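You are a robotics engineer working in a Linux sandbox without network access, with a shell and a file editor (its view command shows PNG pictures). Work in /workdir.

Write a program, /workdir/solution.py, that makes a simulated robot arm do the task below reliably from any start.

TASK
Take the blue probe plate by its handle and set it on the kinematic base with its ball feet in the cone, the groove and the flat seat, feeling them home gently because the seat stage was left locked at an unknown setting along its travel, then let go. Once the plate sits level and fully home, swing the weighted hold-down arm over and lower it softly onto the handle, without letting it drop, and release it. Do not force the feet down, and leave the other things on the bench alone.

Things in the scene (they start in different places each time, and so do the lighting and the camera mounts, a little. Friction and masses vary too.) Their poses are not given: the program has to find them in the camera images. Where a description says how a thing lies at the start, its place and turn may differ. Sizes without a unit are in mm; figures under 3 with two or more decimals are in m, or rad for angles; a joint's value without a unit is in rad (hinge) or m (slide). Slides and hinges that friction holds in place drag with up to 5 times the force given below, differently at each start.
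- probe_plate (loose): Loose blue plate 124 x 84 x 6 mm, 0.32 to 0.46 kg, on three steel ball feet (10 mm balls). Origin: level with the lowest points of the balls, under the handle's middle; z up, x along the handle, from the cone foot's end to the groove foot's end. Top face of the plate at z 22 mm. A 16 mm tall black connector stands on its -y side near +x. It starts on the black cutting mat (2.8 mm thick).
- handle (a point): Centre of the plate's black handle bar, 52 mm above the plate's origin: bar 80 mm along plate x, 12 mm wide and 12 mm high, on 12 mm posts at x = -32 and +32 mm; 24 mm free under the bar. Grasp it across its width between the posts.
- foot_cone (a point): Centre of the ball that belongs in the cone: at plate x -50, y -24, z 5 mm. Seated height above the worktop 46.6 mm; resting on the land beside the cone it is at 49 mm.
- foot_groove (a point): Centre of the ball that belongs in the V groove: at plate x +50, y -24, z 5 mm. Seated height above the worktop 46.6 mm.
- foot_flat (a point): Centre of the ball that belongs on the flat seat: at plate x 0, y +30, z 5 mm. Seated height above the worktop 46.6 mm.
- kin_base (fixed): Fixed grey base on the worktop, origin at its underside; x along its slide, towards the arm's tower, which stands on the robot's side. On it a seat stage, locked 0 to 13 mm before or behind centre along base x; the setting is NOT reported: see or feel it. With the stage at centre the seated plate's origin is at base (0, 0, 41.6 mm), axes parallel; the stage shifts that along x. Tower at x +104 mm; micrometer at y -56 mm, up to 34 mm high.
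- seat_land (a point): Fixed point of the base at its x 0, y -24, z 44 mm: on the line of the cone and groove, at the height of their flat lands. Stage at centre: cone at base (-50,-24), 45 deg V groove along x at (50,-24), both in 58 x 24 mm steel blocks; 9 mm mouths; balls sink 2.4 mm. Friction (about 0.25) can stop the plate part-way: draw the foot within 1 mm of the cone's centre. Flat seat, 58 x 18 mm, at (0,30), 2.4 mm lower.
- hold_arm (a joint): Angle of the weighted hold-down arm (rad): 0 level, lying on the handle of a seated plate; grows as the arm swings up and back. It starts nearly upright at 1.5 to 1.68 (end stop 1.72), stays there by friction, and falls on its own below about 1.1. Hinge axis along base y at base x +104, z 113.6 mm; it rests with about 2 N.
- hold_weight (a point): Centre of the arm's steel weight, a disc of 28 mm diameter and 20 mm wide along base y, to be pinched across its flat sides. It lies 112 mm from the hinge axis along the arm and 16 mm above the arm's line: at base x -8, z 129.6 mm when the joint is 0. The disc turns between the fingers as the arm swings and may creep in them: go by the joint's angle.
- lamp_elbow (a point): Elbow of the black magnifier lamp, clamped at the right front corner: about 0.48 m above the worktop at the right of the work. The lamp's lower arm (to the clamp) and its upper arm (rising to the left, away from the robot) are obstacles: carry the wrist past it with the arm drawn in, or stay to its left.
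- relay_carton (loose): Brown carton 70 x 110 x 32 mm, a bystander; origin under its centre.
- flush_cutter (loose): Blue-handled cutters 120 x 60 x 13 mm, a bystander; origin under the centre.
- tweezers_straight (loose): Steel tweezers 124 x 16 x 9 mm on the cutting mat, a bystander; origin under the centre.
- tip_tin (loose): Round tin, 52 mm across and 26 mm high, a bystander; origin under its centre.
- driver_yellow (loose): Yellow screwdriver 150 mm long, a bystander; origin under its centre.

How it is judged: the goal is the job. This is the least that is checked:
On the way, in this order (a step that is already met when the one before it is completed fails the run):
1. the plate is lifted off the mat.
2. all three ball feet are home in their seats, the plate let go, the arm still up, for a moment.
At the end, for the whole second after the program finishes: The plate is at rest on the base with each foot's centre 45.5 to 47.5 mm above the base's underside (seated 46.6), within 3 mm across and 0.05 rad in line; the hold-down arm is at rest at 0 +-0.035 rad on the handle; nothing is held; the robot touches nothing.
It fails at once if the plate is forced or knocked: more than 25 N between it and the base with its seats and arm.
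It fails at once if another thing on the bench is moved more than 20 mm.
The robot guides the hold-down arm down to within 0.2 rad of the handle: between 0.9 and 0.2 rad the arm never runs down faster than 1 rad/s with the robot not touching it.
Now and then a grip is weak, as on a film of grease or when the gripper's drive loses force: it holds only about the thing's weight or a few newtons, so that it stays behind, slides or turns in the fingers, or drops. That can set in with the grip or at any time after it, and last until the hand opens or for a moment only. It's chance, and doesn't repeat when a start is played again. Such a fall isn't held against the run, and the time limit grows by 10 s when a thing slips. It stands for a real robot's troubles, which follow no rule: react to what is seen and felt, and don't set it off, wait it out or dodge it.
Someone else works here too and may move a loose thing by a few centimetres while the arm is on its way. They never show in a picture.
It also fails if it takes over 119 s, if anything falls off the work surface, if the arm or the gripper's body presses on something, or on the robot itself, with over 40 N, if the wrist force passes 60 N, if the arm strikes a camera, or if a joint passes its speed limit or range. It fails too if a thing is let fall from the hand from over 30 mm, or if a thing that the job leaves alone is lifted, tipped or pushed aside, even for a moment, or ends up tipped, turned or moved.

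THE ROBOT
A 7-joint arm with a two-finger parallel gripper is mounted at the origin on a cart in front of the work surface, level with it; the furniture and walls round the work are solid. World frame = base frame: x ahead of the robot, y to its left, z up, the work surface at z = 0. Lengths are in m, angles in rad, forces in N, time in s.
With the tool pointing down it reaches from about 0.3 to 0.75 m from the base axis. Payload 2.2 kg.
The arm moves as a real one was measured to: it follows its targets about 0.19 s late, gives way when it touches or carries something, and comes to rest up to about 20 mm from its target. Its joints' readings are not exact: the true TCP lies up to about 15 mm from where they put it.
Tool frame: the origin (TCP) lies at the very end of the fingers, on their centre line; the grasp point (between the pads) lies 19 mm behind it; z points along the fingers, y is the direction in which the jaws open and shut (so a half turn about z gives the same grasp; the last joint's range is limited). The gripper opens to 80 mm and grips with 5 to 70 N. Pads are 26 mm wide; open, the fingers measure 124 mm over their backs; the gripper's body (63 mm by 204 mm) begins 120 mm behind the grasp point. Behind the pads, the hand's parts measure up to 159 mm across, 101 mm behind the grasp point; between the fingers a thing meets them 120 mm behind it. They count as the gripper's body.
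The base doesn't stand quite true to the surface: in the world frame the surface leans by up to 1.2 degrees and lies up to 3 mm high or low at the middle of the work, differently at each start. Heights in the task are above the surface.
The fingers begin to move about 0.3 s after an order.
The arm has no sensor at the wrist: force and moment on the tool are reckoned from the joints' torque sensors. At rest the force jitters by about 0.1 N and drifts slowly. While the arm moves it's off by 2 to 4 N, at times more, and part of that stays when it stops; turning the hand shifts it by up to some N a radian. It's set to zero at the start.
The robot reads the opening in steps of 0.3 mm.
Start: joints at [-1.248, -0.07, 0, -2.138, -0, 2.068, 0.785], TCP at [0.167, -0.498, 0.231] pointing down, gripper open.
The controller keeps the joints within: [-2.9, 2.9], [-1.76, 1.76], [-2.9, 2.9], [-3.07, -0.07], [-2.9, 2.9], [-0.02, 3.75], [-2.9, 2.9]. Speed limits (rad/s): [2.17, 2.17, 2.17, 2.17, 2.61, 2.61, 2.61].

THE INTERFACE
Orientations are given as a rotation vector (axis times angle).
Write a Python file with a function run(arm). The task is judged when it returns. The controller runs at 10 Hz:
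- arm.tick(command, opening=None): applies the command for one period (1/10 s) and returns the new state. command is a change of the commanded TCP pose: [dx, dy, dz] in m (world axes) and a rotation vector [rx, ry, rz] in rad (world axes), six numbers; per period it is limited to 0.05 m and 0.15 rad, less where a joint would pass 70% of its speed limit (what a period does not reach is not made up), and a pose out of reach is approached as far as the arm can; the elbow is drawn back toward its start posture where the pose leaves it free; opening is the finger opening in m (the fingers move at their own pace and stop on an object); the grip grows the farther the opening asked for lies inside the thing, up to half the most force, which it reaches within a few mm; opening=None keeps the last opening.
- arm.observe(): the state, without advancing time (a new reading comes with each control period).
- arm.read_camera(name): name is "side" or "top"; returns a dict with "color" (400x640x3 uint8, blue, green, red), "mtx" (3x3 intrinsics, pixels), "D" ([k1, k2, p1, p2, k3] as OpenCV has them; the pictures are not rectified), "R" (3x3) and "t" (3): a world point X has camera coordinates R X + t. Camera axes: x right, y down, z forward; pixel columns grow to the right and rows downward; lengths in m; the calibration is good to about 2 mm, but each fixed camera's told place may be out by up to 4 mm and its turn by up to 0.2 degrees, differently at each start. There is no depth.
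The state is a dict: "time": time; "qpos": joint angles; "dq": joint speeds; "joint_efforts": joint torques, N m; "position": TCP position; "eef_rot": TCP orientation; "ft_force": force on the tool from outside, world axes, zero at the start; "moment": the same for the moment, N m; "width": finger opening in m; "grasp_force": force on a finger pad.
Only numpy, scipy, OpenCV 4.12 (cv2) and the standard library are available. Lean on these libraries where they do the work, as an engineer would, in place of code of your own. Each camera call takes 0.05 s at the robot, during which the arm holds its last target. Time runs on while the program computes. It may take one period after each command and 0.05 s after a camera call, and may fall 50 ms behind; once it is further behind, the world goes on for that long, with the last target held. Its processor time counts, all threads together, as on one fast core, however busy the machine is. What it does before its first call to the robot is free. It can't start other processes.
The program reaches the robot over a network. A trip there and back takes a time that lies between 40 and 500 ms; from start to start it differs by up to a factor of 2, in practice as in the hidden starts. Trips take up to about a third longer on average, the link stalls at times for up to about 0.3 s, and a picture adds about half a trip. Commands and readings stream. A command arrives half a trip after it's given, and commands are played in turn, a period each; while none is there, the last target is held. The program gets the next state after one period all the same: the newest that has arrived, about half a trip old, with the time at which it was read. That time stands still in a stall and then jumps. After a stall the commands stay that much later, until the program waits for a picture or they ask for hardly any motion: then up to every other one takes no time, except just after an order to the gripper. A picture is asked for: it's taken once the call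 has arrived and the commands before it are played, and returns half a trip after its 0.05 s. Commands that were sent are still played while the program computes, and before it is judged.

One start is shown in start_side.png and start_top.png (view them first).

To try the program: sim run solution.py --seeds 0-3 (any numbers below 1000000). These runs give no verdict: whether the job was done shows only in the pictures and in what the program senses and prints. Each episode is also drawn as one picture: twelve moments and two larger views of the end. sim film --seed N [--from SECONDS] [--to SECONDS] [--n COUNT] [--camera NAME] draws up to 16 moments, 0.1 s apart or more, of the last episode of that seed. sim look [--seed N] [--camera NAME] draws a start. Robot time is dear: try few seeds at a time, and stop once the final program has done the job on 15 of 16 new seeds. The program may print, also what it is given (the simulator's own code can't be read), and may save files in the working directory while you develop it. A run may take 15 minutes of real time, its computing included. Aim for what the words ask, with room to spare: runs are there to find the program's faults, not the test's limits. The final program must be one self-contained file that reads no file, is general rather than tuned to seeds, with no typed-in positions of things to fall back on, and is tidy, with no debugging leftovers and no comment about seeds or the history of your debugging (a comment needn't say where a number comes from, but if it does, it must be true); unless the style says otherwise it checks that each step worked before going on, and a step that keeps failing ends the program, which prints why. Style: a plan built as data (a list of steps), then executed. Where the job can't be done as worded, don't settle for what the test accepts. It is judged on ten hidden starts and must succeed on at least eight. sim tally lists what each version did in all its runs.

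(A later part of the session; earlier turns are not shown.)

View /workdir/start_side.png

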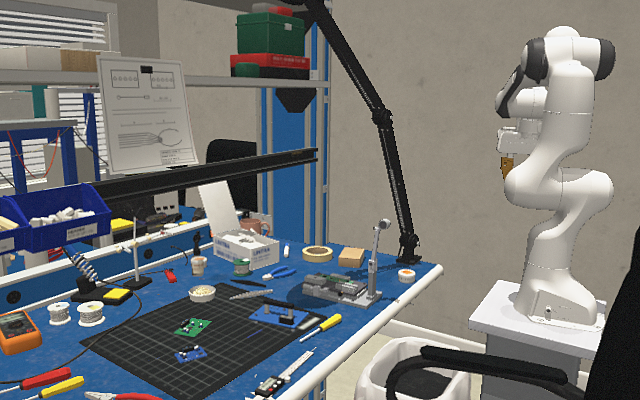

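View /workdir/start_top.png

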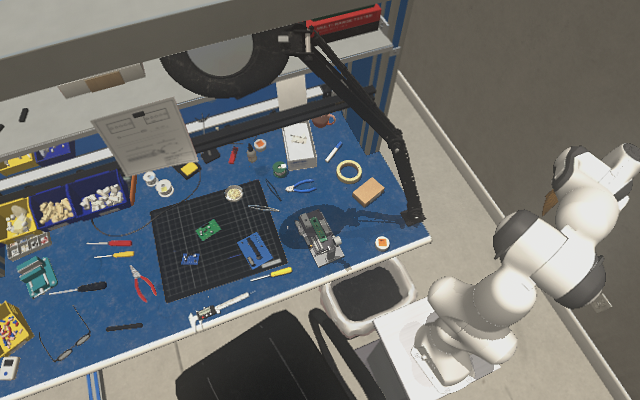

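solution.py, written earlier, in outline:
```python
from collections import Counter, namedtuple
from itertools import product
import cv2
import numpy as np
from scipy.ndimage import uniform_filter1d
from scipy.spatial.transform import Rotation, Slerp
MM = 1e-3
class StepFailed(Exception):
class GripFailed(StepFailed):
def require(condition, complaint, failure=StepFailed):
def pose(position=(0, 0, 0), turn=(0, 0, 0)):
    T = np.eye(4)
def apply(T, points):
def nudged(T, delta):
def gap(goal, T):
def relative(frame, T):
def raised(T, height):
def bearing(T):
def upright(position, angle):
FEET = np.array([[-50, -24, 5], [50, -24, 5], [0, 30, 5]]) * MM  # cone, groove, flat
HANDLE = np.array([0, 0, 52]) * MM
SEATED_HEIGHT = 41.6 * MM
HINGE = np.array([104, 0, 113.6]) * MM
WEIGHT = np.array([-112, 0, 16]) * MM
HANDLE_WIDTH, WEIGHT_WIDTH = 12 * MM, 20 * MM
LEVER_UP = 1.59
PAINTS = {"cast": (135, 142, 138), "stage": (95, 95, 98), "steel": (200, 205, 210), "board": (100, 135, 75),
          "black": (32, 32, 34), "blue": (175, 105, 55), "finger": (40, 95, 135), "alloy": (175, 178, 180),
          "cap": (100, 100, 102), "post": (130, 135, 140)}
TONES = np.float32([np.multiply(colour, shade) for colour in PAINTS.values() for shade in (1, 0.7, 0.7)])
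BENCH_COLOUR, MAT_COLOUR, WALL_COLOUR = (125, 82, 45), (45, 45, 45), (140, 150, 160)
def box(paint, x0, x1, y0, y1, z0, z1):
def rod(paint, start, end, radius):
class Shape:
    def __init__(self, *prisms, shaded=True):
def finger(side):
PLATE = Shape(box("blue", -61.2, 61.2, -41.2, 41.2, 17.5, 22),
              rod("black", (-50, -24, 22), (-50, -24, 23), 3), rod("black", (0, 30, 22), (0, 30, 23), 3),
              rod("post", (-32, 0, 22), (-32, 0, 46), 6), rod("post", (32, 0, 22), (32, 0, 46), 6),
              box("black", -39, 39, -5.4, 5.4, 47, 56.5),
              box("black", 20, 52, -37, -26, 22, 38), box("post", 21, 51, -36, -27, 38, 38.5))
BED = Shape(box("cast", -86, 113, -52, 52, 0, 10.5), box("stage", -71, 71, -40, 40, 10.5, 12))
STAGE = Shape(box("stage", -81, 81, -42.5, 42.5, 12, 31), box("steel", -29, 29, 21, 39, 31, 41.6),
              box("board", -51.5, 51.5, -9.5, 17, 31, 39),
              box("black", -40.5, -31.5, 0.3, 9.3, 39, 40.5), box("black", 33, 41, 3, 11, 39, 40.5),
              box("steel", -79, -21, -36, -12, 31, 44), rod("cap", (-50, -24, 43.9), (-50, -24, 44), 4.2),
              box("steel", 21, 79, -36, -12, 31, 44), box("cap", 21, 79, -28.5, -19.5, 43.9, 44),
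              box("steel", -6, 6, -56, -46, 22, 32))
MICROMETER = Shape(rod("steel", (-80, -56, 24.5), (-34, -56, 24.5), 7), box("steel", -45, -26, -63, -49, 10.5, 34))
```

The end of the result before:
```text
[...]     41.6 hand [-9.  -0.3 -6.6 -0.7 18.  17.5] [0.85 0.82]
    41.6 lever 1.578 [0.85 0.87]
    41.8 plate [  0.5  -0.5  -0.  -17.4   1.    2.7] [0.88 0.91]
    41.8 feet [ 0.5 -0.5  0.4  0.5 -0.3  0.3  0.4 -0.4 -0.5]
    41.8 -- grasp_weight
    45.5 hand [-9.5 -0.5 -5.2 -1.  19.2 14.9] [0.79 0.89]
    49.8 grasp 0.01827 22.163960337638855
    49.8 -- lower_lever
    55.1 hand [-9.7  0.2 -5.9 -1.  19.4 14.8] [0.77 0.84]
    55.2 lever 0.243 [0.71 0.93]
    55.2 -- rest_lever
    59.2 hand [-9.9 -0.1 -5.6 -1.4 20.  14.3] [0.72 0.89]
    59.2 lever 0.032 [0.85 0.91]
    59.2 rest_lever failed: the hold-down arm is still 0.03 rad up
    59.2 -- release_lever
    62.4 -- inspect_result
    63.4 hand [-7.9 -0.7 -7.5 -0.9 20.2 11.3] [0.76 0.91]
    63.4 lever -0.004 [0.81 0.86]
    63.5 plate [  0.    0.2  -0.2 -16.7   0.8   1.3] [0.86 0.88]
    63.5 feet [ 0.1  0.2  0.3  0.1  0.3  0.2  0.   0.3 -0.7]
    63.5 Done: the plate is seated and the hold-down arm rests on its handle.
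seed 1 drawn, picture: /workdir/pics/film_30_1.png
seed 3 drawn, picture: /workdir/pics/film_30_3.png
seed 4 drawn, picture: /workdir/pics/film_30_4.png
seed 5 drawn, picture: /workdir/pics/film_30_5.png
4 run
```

```bash
cd /workdir; cat > off.py <<'E'
import pickle,numpy as np,cv2
import solution as S
from solution import *
S.print=lambda *a:None
np.set_printoptions(suppress=True,linewidth=200)
class Replay:
    def __init__(s,P):s.P=P;s.i=0
    def observe(s):return s.P[max(s.i-1,0)][2]
    def read_camera(s,n):s.i+=1;return s.P[s.i-1][1]
_c={}
def load(seed):
    if seed not in _c:
        d=pickle.load(open(f'data/run{seed}.pkl','rb'));j=Job(Replay(d['P']));j.find_base();_c[seed]=d,j
    return _c[seed]
def at(seed,t):
    d,j=load(seed);P=d['P'];i=min(range(0,len(P),2),key=lambda i:abs(P[i+1][2]['time']-t))
    j.robot.arm.i=i;j.hand_error=P[min(i+2,len(P)-1)][3].copy();j.grip=P[i][5];j.plate=P[i][4];return j
def show(v,P,k=7):
    c=Comparison(v,P,1);a=colour_in(v.draw(P,c.window),c.tones,c.backdrop);b=v.image[c.window]
    m=np.zeros_like(b);m[c.used]=np.abs(c.miss)*1500
    f=lambda im:cv2.resize(np.uint8(np.clip(im*1.3,0,255)),None,fx=k,fy=k,interpolation=cv2.INTER_CUBIC)
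    return np.hstack([f(b),f(np.where(c.hidden,0,a)),f(m)])
def sheet(ims,n,fn='v.png'):
    h=max(i.shape[0] for i in ims);ims=[cv2.copyMakeBorder(i,0,h-i.shape[0],0,0,0) for i in ims]
    rows=[np.hstack(ims[i:i+n]) for i in range(0,len(ims),n)];w=max(r.shape[1] for r in rows)
    cv2.imwrite(fn,np.vstack([cv2.copyMakeBorder(r,0,0,0,w-r.shape[1],0) for r in rows]))
E
cat > t.py <<'E'
from off import *
ims=[]
for seed,t in (1,37),(3,61),(4,36.6),(4,77.3),(5,41.6):
    j=at(seed,t);V=j.look();j.sight_plate(V,j.seat if t!=77.3 else raised(j.seat,.009),.1);print((relative(j.seat,j.plate)*1e3).round(1));ims+=[show(v,plate_parts(j.plate),6) for v in V]
sheet(ims,2)
E
python3 t.py
```

View /workdir/v.png

```text
[ 0.   2.   0.3 28.6 -6.  -5.7]
[ 0.3  2.6  0.6 34.2 -7.  -0.3]
[  2.1   1.5   1.   28.7 -13.4  -7. ]
[  3.4  -2.    9.2 -45.3   1.2   5.4]
[  0.5  -0.5  -0.  -16.3   0.6   3.1]
```

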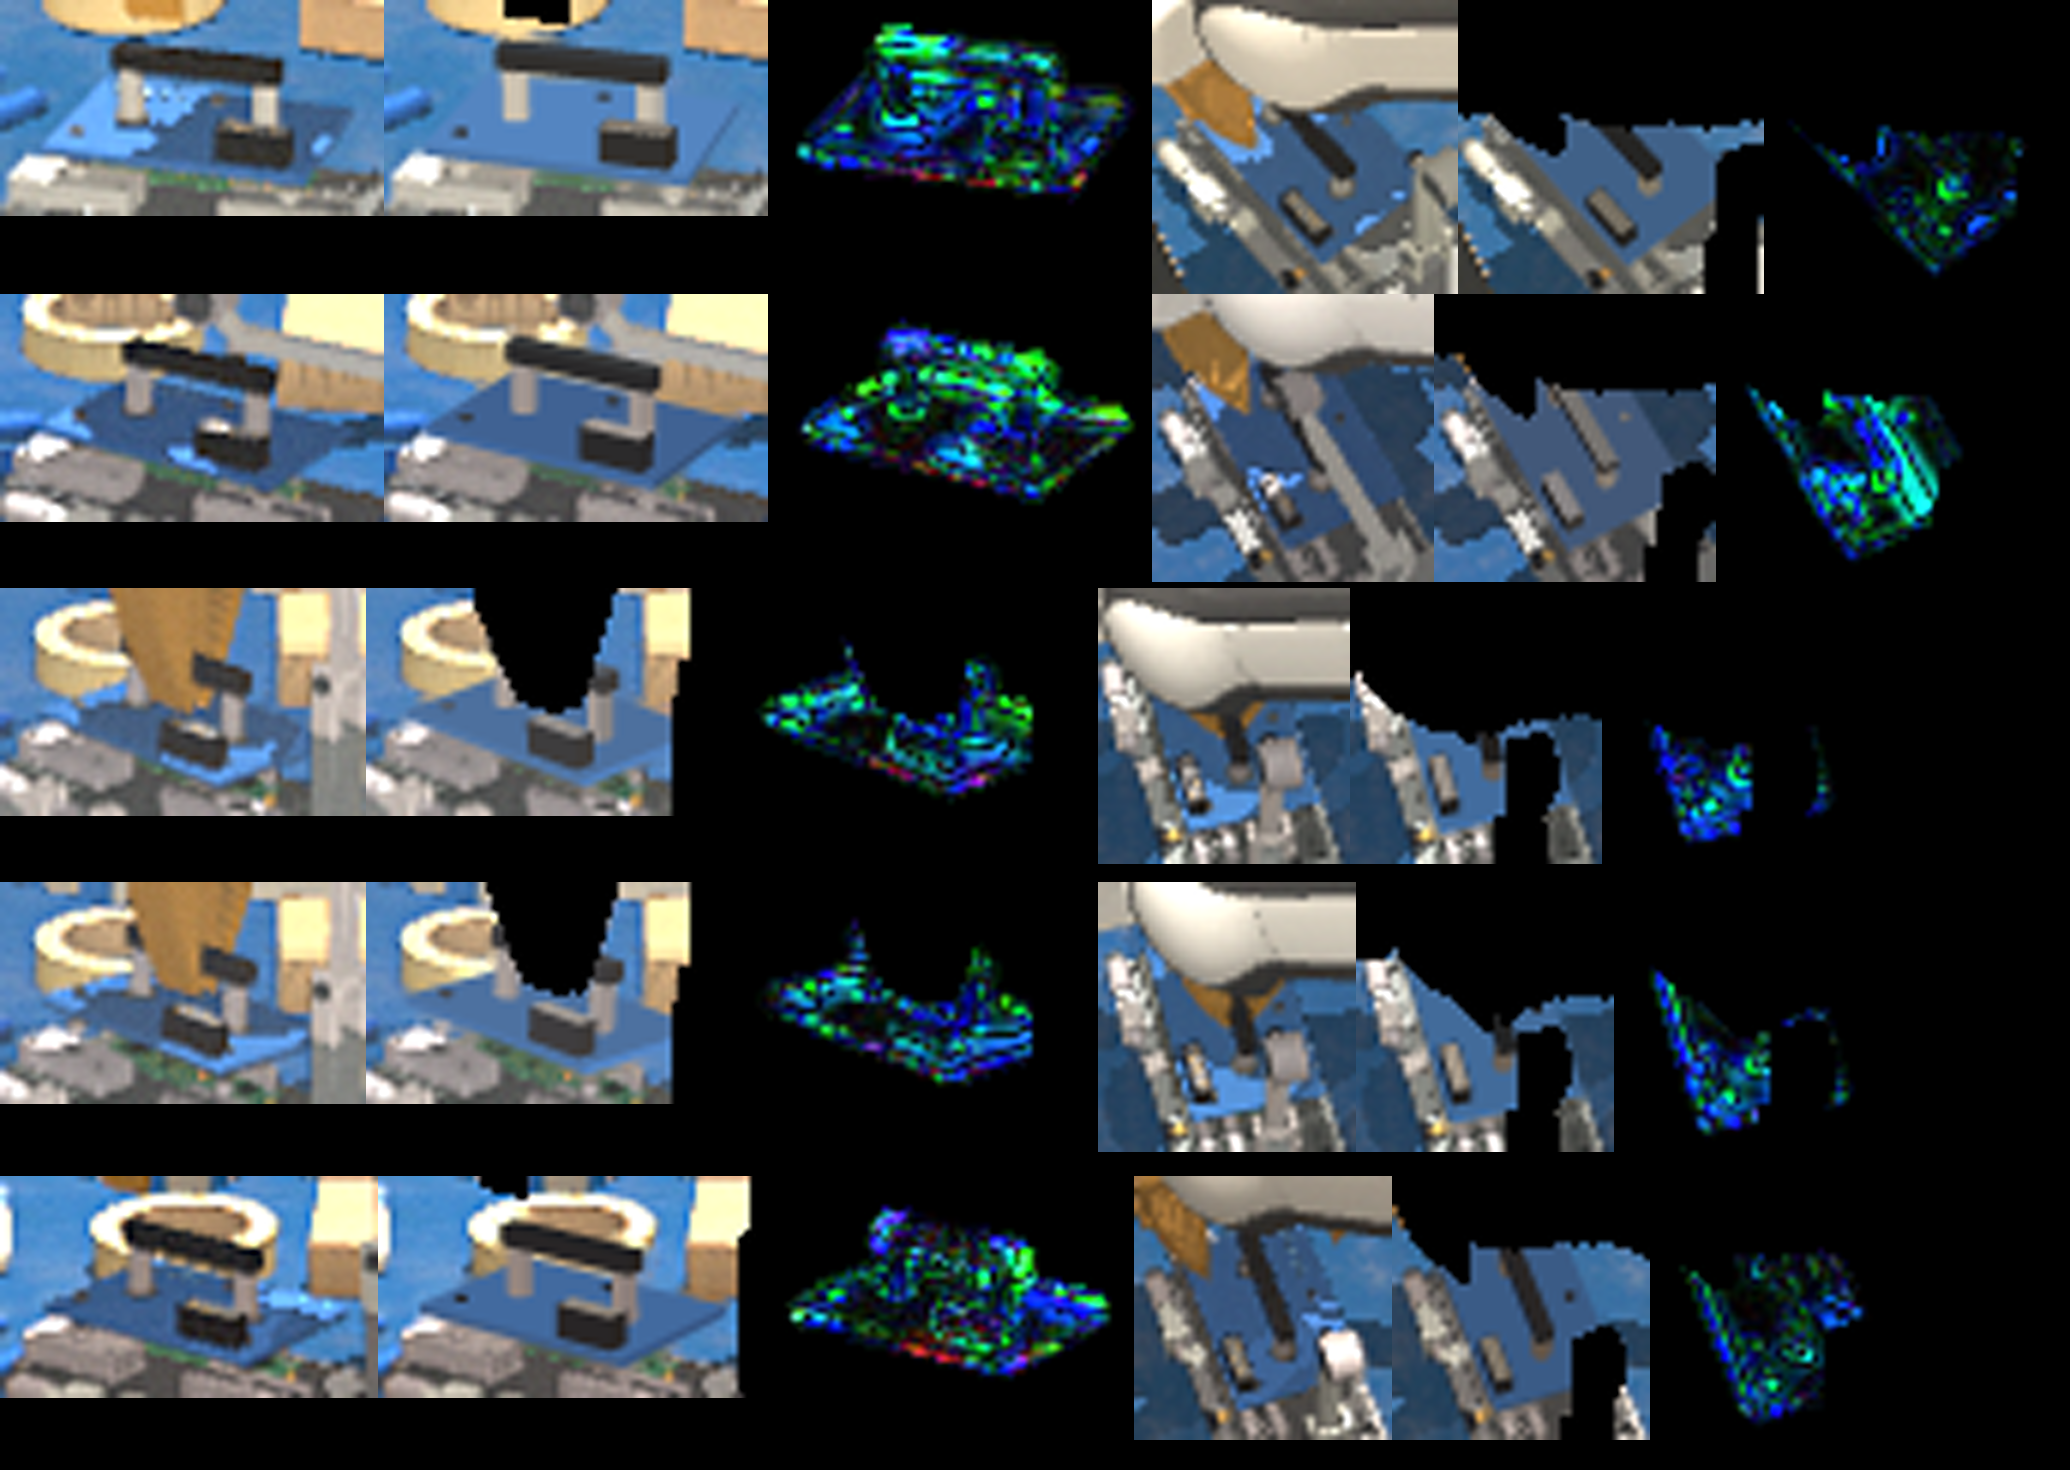

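```bash
cd /workdir; cat > t.py <<'E'
from off import *
from multiprocessing import Pool
seated=[(0,44.8),(0,56.5),(0,60.6),(1,32.5),(1,37),(2,39.9),(2,44.8),(2,66.8),(3,35.7),(3,40.2),(3,61.1),(4,36.6),(4,46.9),(4,52),(4,73.1),(4,88.8),(4,104.6),(5,36.9),(5,41.6),(5,63.4)]
VS={}
for s,t in seated:
    j=at(s,t);V=j.look();la=0 if (s,t) in((2,66.8),(3,61.1),(5,63.4)) else j.lever_angle
    for v in V:v.hide_parts([(TOWER,j.base),(LEVER,lever_pose(j.base,la))])
    VS[s,t]=V,j.seat,j.base
A0=S.COLOUR_AXES.copy()
def ev(a):
    S.COLOUR_AXES=A0*np.float32(a.get('w',(1,1,1)))[:,None];S.OUTLIER=a.get('o',.07);R=[]
    for k,(V,seat,base) in VS.items():
        g=seat@pose((.001,-.001,.001),(0,.01,.01));ctx=[(BED,base),(STAGE,seat@pose((0,0,-SEATED_HEIGHT))),(MICROMETER,base)] if a.get('ctx') else []
        x,ag=refine(V,lambda x,v:ctx+plate_parts(g@pose(x[:3],x[3:])),[.01,.01,.01,a.get('r',.0003),.05,.05],POSE_STEPS,a.get('sc',(2,1.4,1.4,1,1,1,1)))
        R.append(relative(seat,g@pose(x[:3],x[3:]))*1e3)
    R=np.array(R);return a,R
if __name__=='__main__':
    A=[dict(r=.1),{},dict(ctx=1),dict(ctx=1,r=.1),dict(w=(.5,1,1)),dict(w=(1,.5,.5)),dict(w=(1,2,2)),dict(o=.035),dict(o=.15),dict(sc=(2,1.4,1,1,.7,.7,.7,.7)),dict(sc=(2,1.4,1.4,1.4,1.4)),dict(sc=(2,1.4)+(1,)*14)]
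    for a,R in Pool(4).map(ev,A):
        print(a,'mean',R.mean(0).round(1),'sd',R.std(0).round(2),'max',np.abs(R).max(0).round(1))
        if a=={}:print(np.c_[seated,R].round(1))
E
OMP_NUM_THREADS=1 python3 t.py
```

```text
{'r': 0.1} mean [ 0.7  0.8  0.6 11.6 -3.7  1.1] sd [ 0.61  0.7   0.48 16.81  4.14  5.25] max [ 1.8  1.9  1.5 41.2 12.3 10.8]
{} mean [ 0.6  0.4  0.3  0.  -2.2  2.7] sd [0.55 0.52 0.24 0.05 2.73 4.38] max [ 1.7  1.3  0.7  0.1  7.3 10.2]
[[  0.   44.8   0.7  -0.7   0.5   0.1  -3.7   2.6]
 [  0.   56.5   0.6  -1.3   0.7   0.1  -0.3   8.8]
 [  0.   60.6   0.4   0.5   0.   -0.    2.4   4.7]
 [  1.   32.5   0.1   0.8  -0.1   0.   -4.5   3.8]
 [  1.   37.   -0.    0.5  -0.2   0.   -2.2   3.9]
 [  2.   39.9  -0.3   0.5   0.6  -0.    2.5   0.2]
 [  2.   44.8   0.2   0.5   0.4   0.1   0.3   9.1]
 [  2.   66.8   0.2   0.8   0.3   0.1  -2.1   4.6]
 [  3.   35.7   0.4   0.4   0.2   0.1   1.3   9. ]
 [  3.   40.2   0.4   0.3   0.4   0.1   0.4  10.2]
 [  3.   61.1   0.7   0.4   0.5   0.1  -2.    5.5]
 [  4.   36.6   1.7   0.5   0.4   0.   -7.   -0.4]
 [  4.   46.9   1.2  -0.1   0.5   0.1  -3.7   2.7]
 [  4.   52.    0.9   0.2   0.3   0.1  -7.3   2.9]
 [  4.   73.1   1.6   0.8   0.6   0.   -4.7  -3.7]
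 [  4.   88.8   1.5   0.9   0.5   0.   -3.6  -3.6]
 [  4.  104.6   1.2   0.9   0.4   0.   -3.2  -3.1]
 [  5.   36.9   0.5   0.4   0.2  -0.   -1.3  -4.1]
 [  5.   41.6   0.4   0.3   0.1  -0.   -4.7   1.8]
 [  5.   63.4   0.1   0.9   0.   -0.1  -0.8  -1.1]]
{'ctx': 1} mean [ 0.5  0.8  0.1  0.  -1.3  0.6] sd [0.6  0.42 0.25 0.04 3.   5.11] max [1.5 1.6 0.7 0.1 6.8 9.9]
{'ctx': 1, 'r': 0.1} mean [ 0.6  1.4  0.5 19.1 -3.1  0.2] sd [ 0.73  0.74  0.55 19.69  4.85  6.43] max [ 2.   2.7  1.4 53.7 12.3 12.2]
{'w': (0.5, 1, 1)} mean [ 0.6  0.5  0.3  0.  -2.2  2.3] sd [0.5  0.62 0.27 0.05 3.31 7.14] max [ 1.5  1.4  0.7  0.1  9.2 18. ]
{'w': (1, 0.5, 0.5)} mean [ 0.7  0.   0.4  0.  -1.5  6.5] sd [0.58 0.62 0.32 0.05 3.42 4.8 ] max [ 1.8  1.8  0.9  0.1  9.2 16.8]
{'w': (1, 2, 2)} mean [ 0.6  0.5  0.3  0.  -1.8  2.4] sd [0.5  0.58 0.25 0.06 3.81 6.64] max [ 1.5  1.3  0.7  0.2  8.1 18.5]
{'o': 0.035} mean [ 0.6  0.4  0.3  0.  -1.6  2.8] sd [0.53 0.51 0.23 0.08 2.73 4.68] max [1.6 1.1 0.6 0.2 6.5 9.6]
{'o': 0.15} mean [ 0.6  0.3  0.3  0.  -2.3  3. ] sd [0.57 0.6  0.24 0.03 3.03 5.  ] max [ 1.7  1.7  0.8  0.1  8.7 16.3]
{'sc': (2, 1.4, 1, 1, 0.7, 0.7, 0.7, 0.7)} mean [ 0.5  0.6  0.1  0.  -4.3  0.1] sd [0.67 0.53 0.31 0.05 3.08 4.48] max [1.7 1.2 0.8 0.1 9.4 8.4]
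{'sc': (2, 1.4, 1.4, 1.4, 1.4)} mean [ 0.8 -0.   0.5  0.  -0.3  6.8] sd [0.67 0.59 0.27 0.03 3.11 6.01] max [ 2.   1.5  1.   0.1  6.6 15.7]
{'sc': (2, 1.4, 1, 1, 1, 1, 1, 1, 1, 1, 1, 1, 1, 1, 1, 1)} mean [ 0.6  0.5  0.3  0.  -2.7  1.7] sd [0.57 0.61 0.29 0.04 2.99 5.19] max [ 1.6  1.5  0.7  0.1  7.7 14.1]
```

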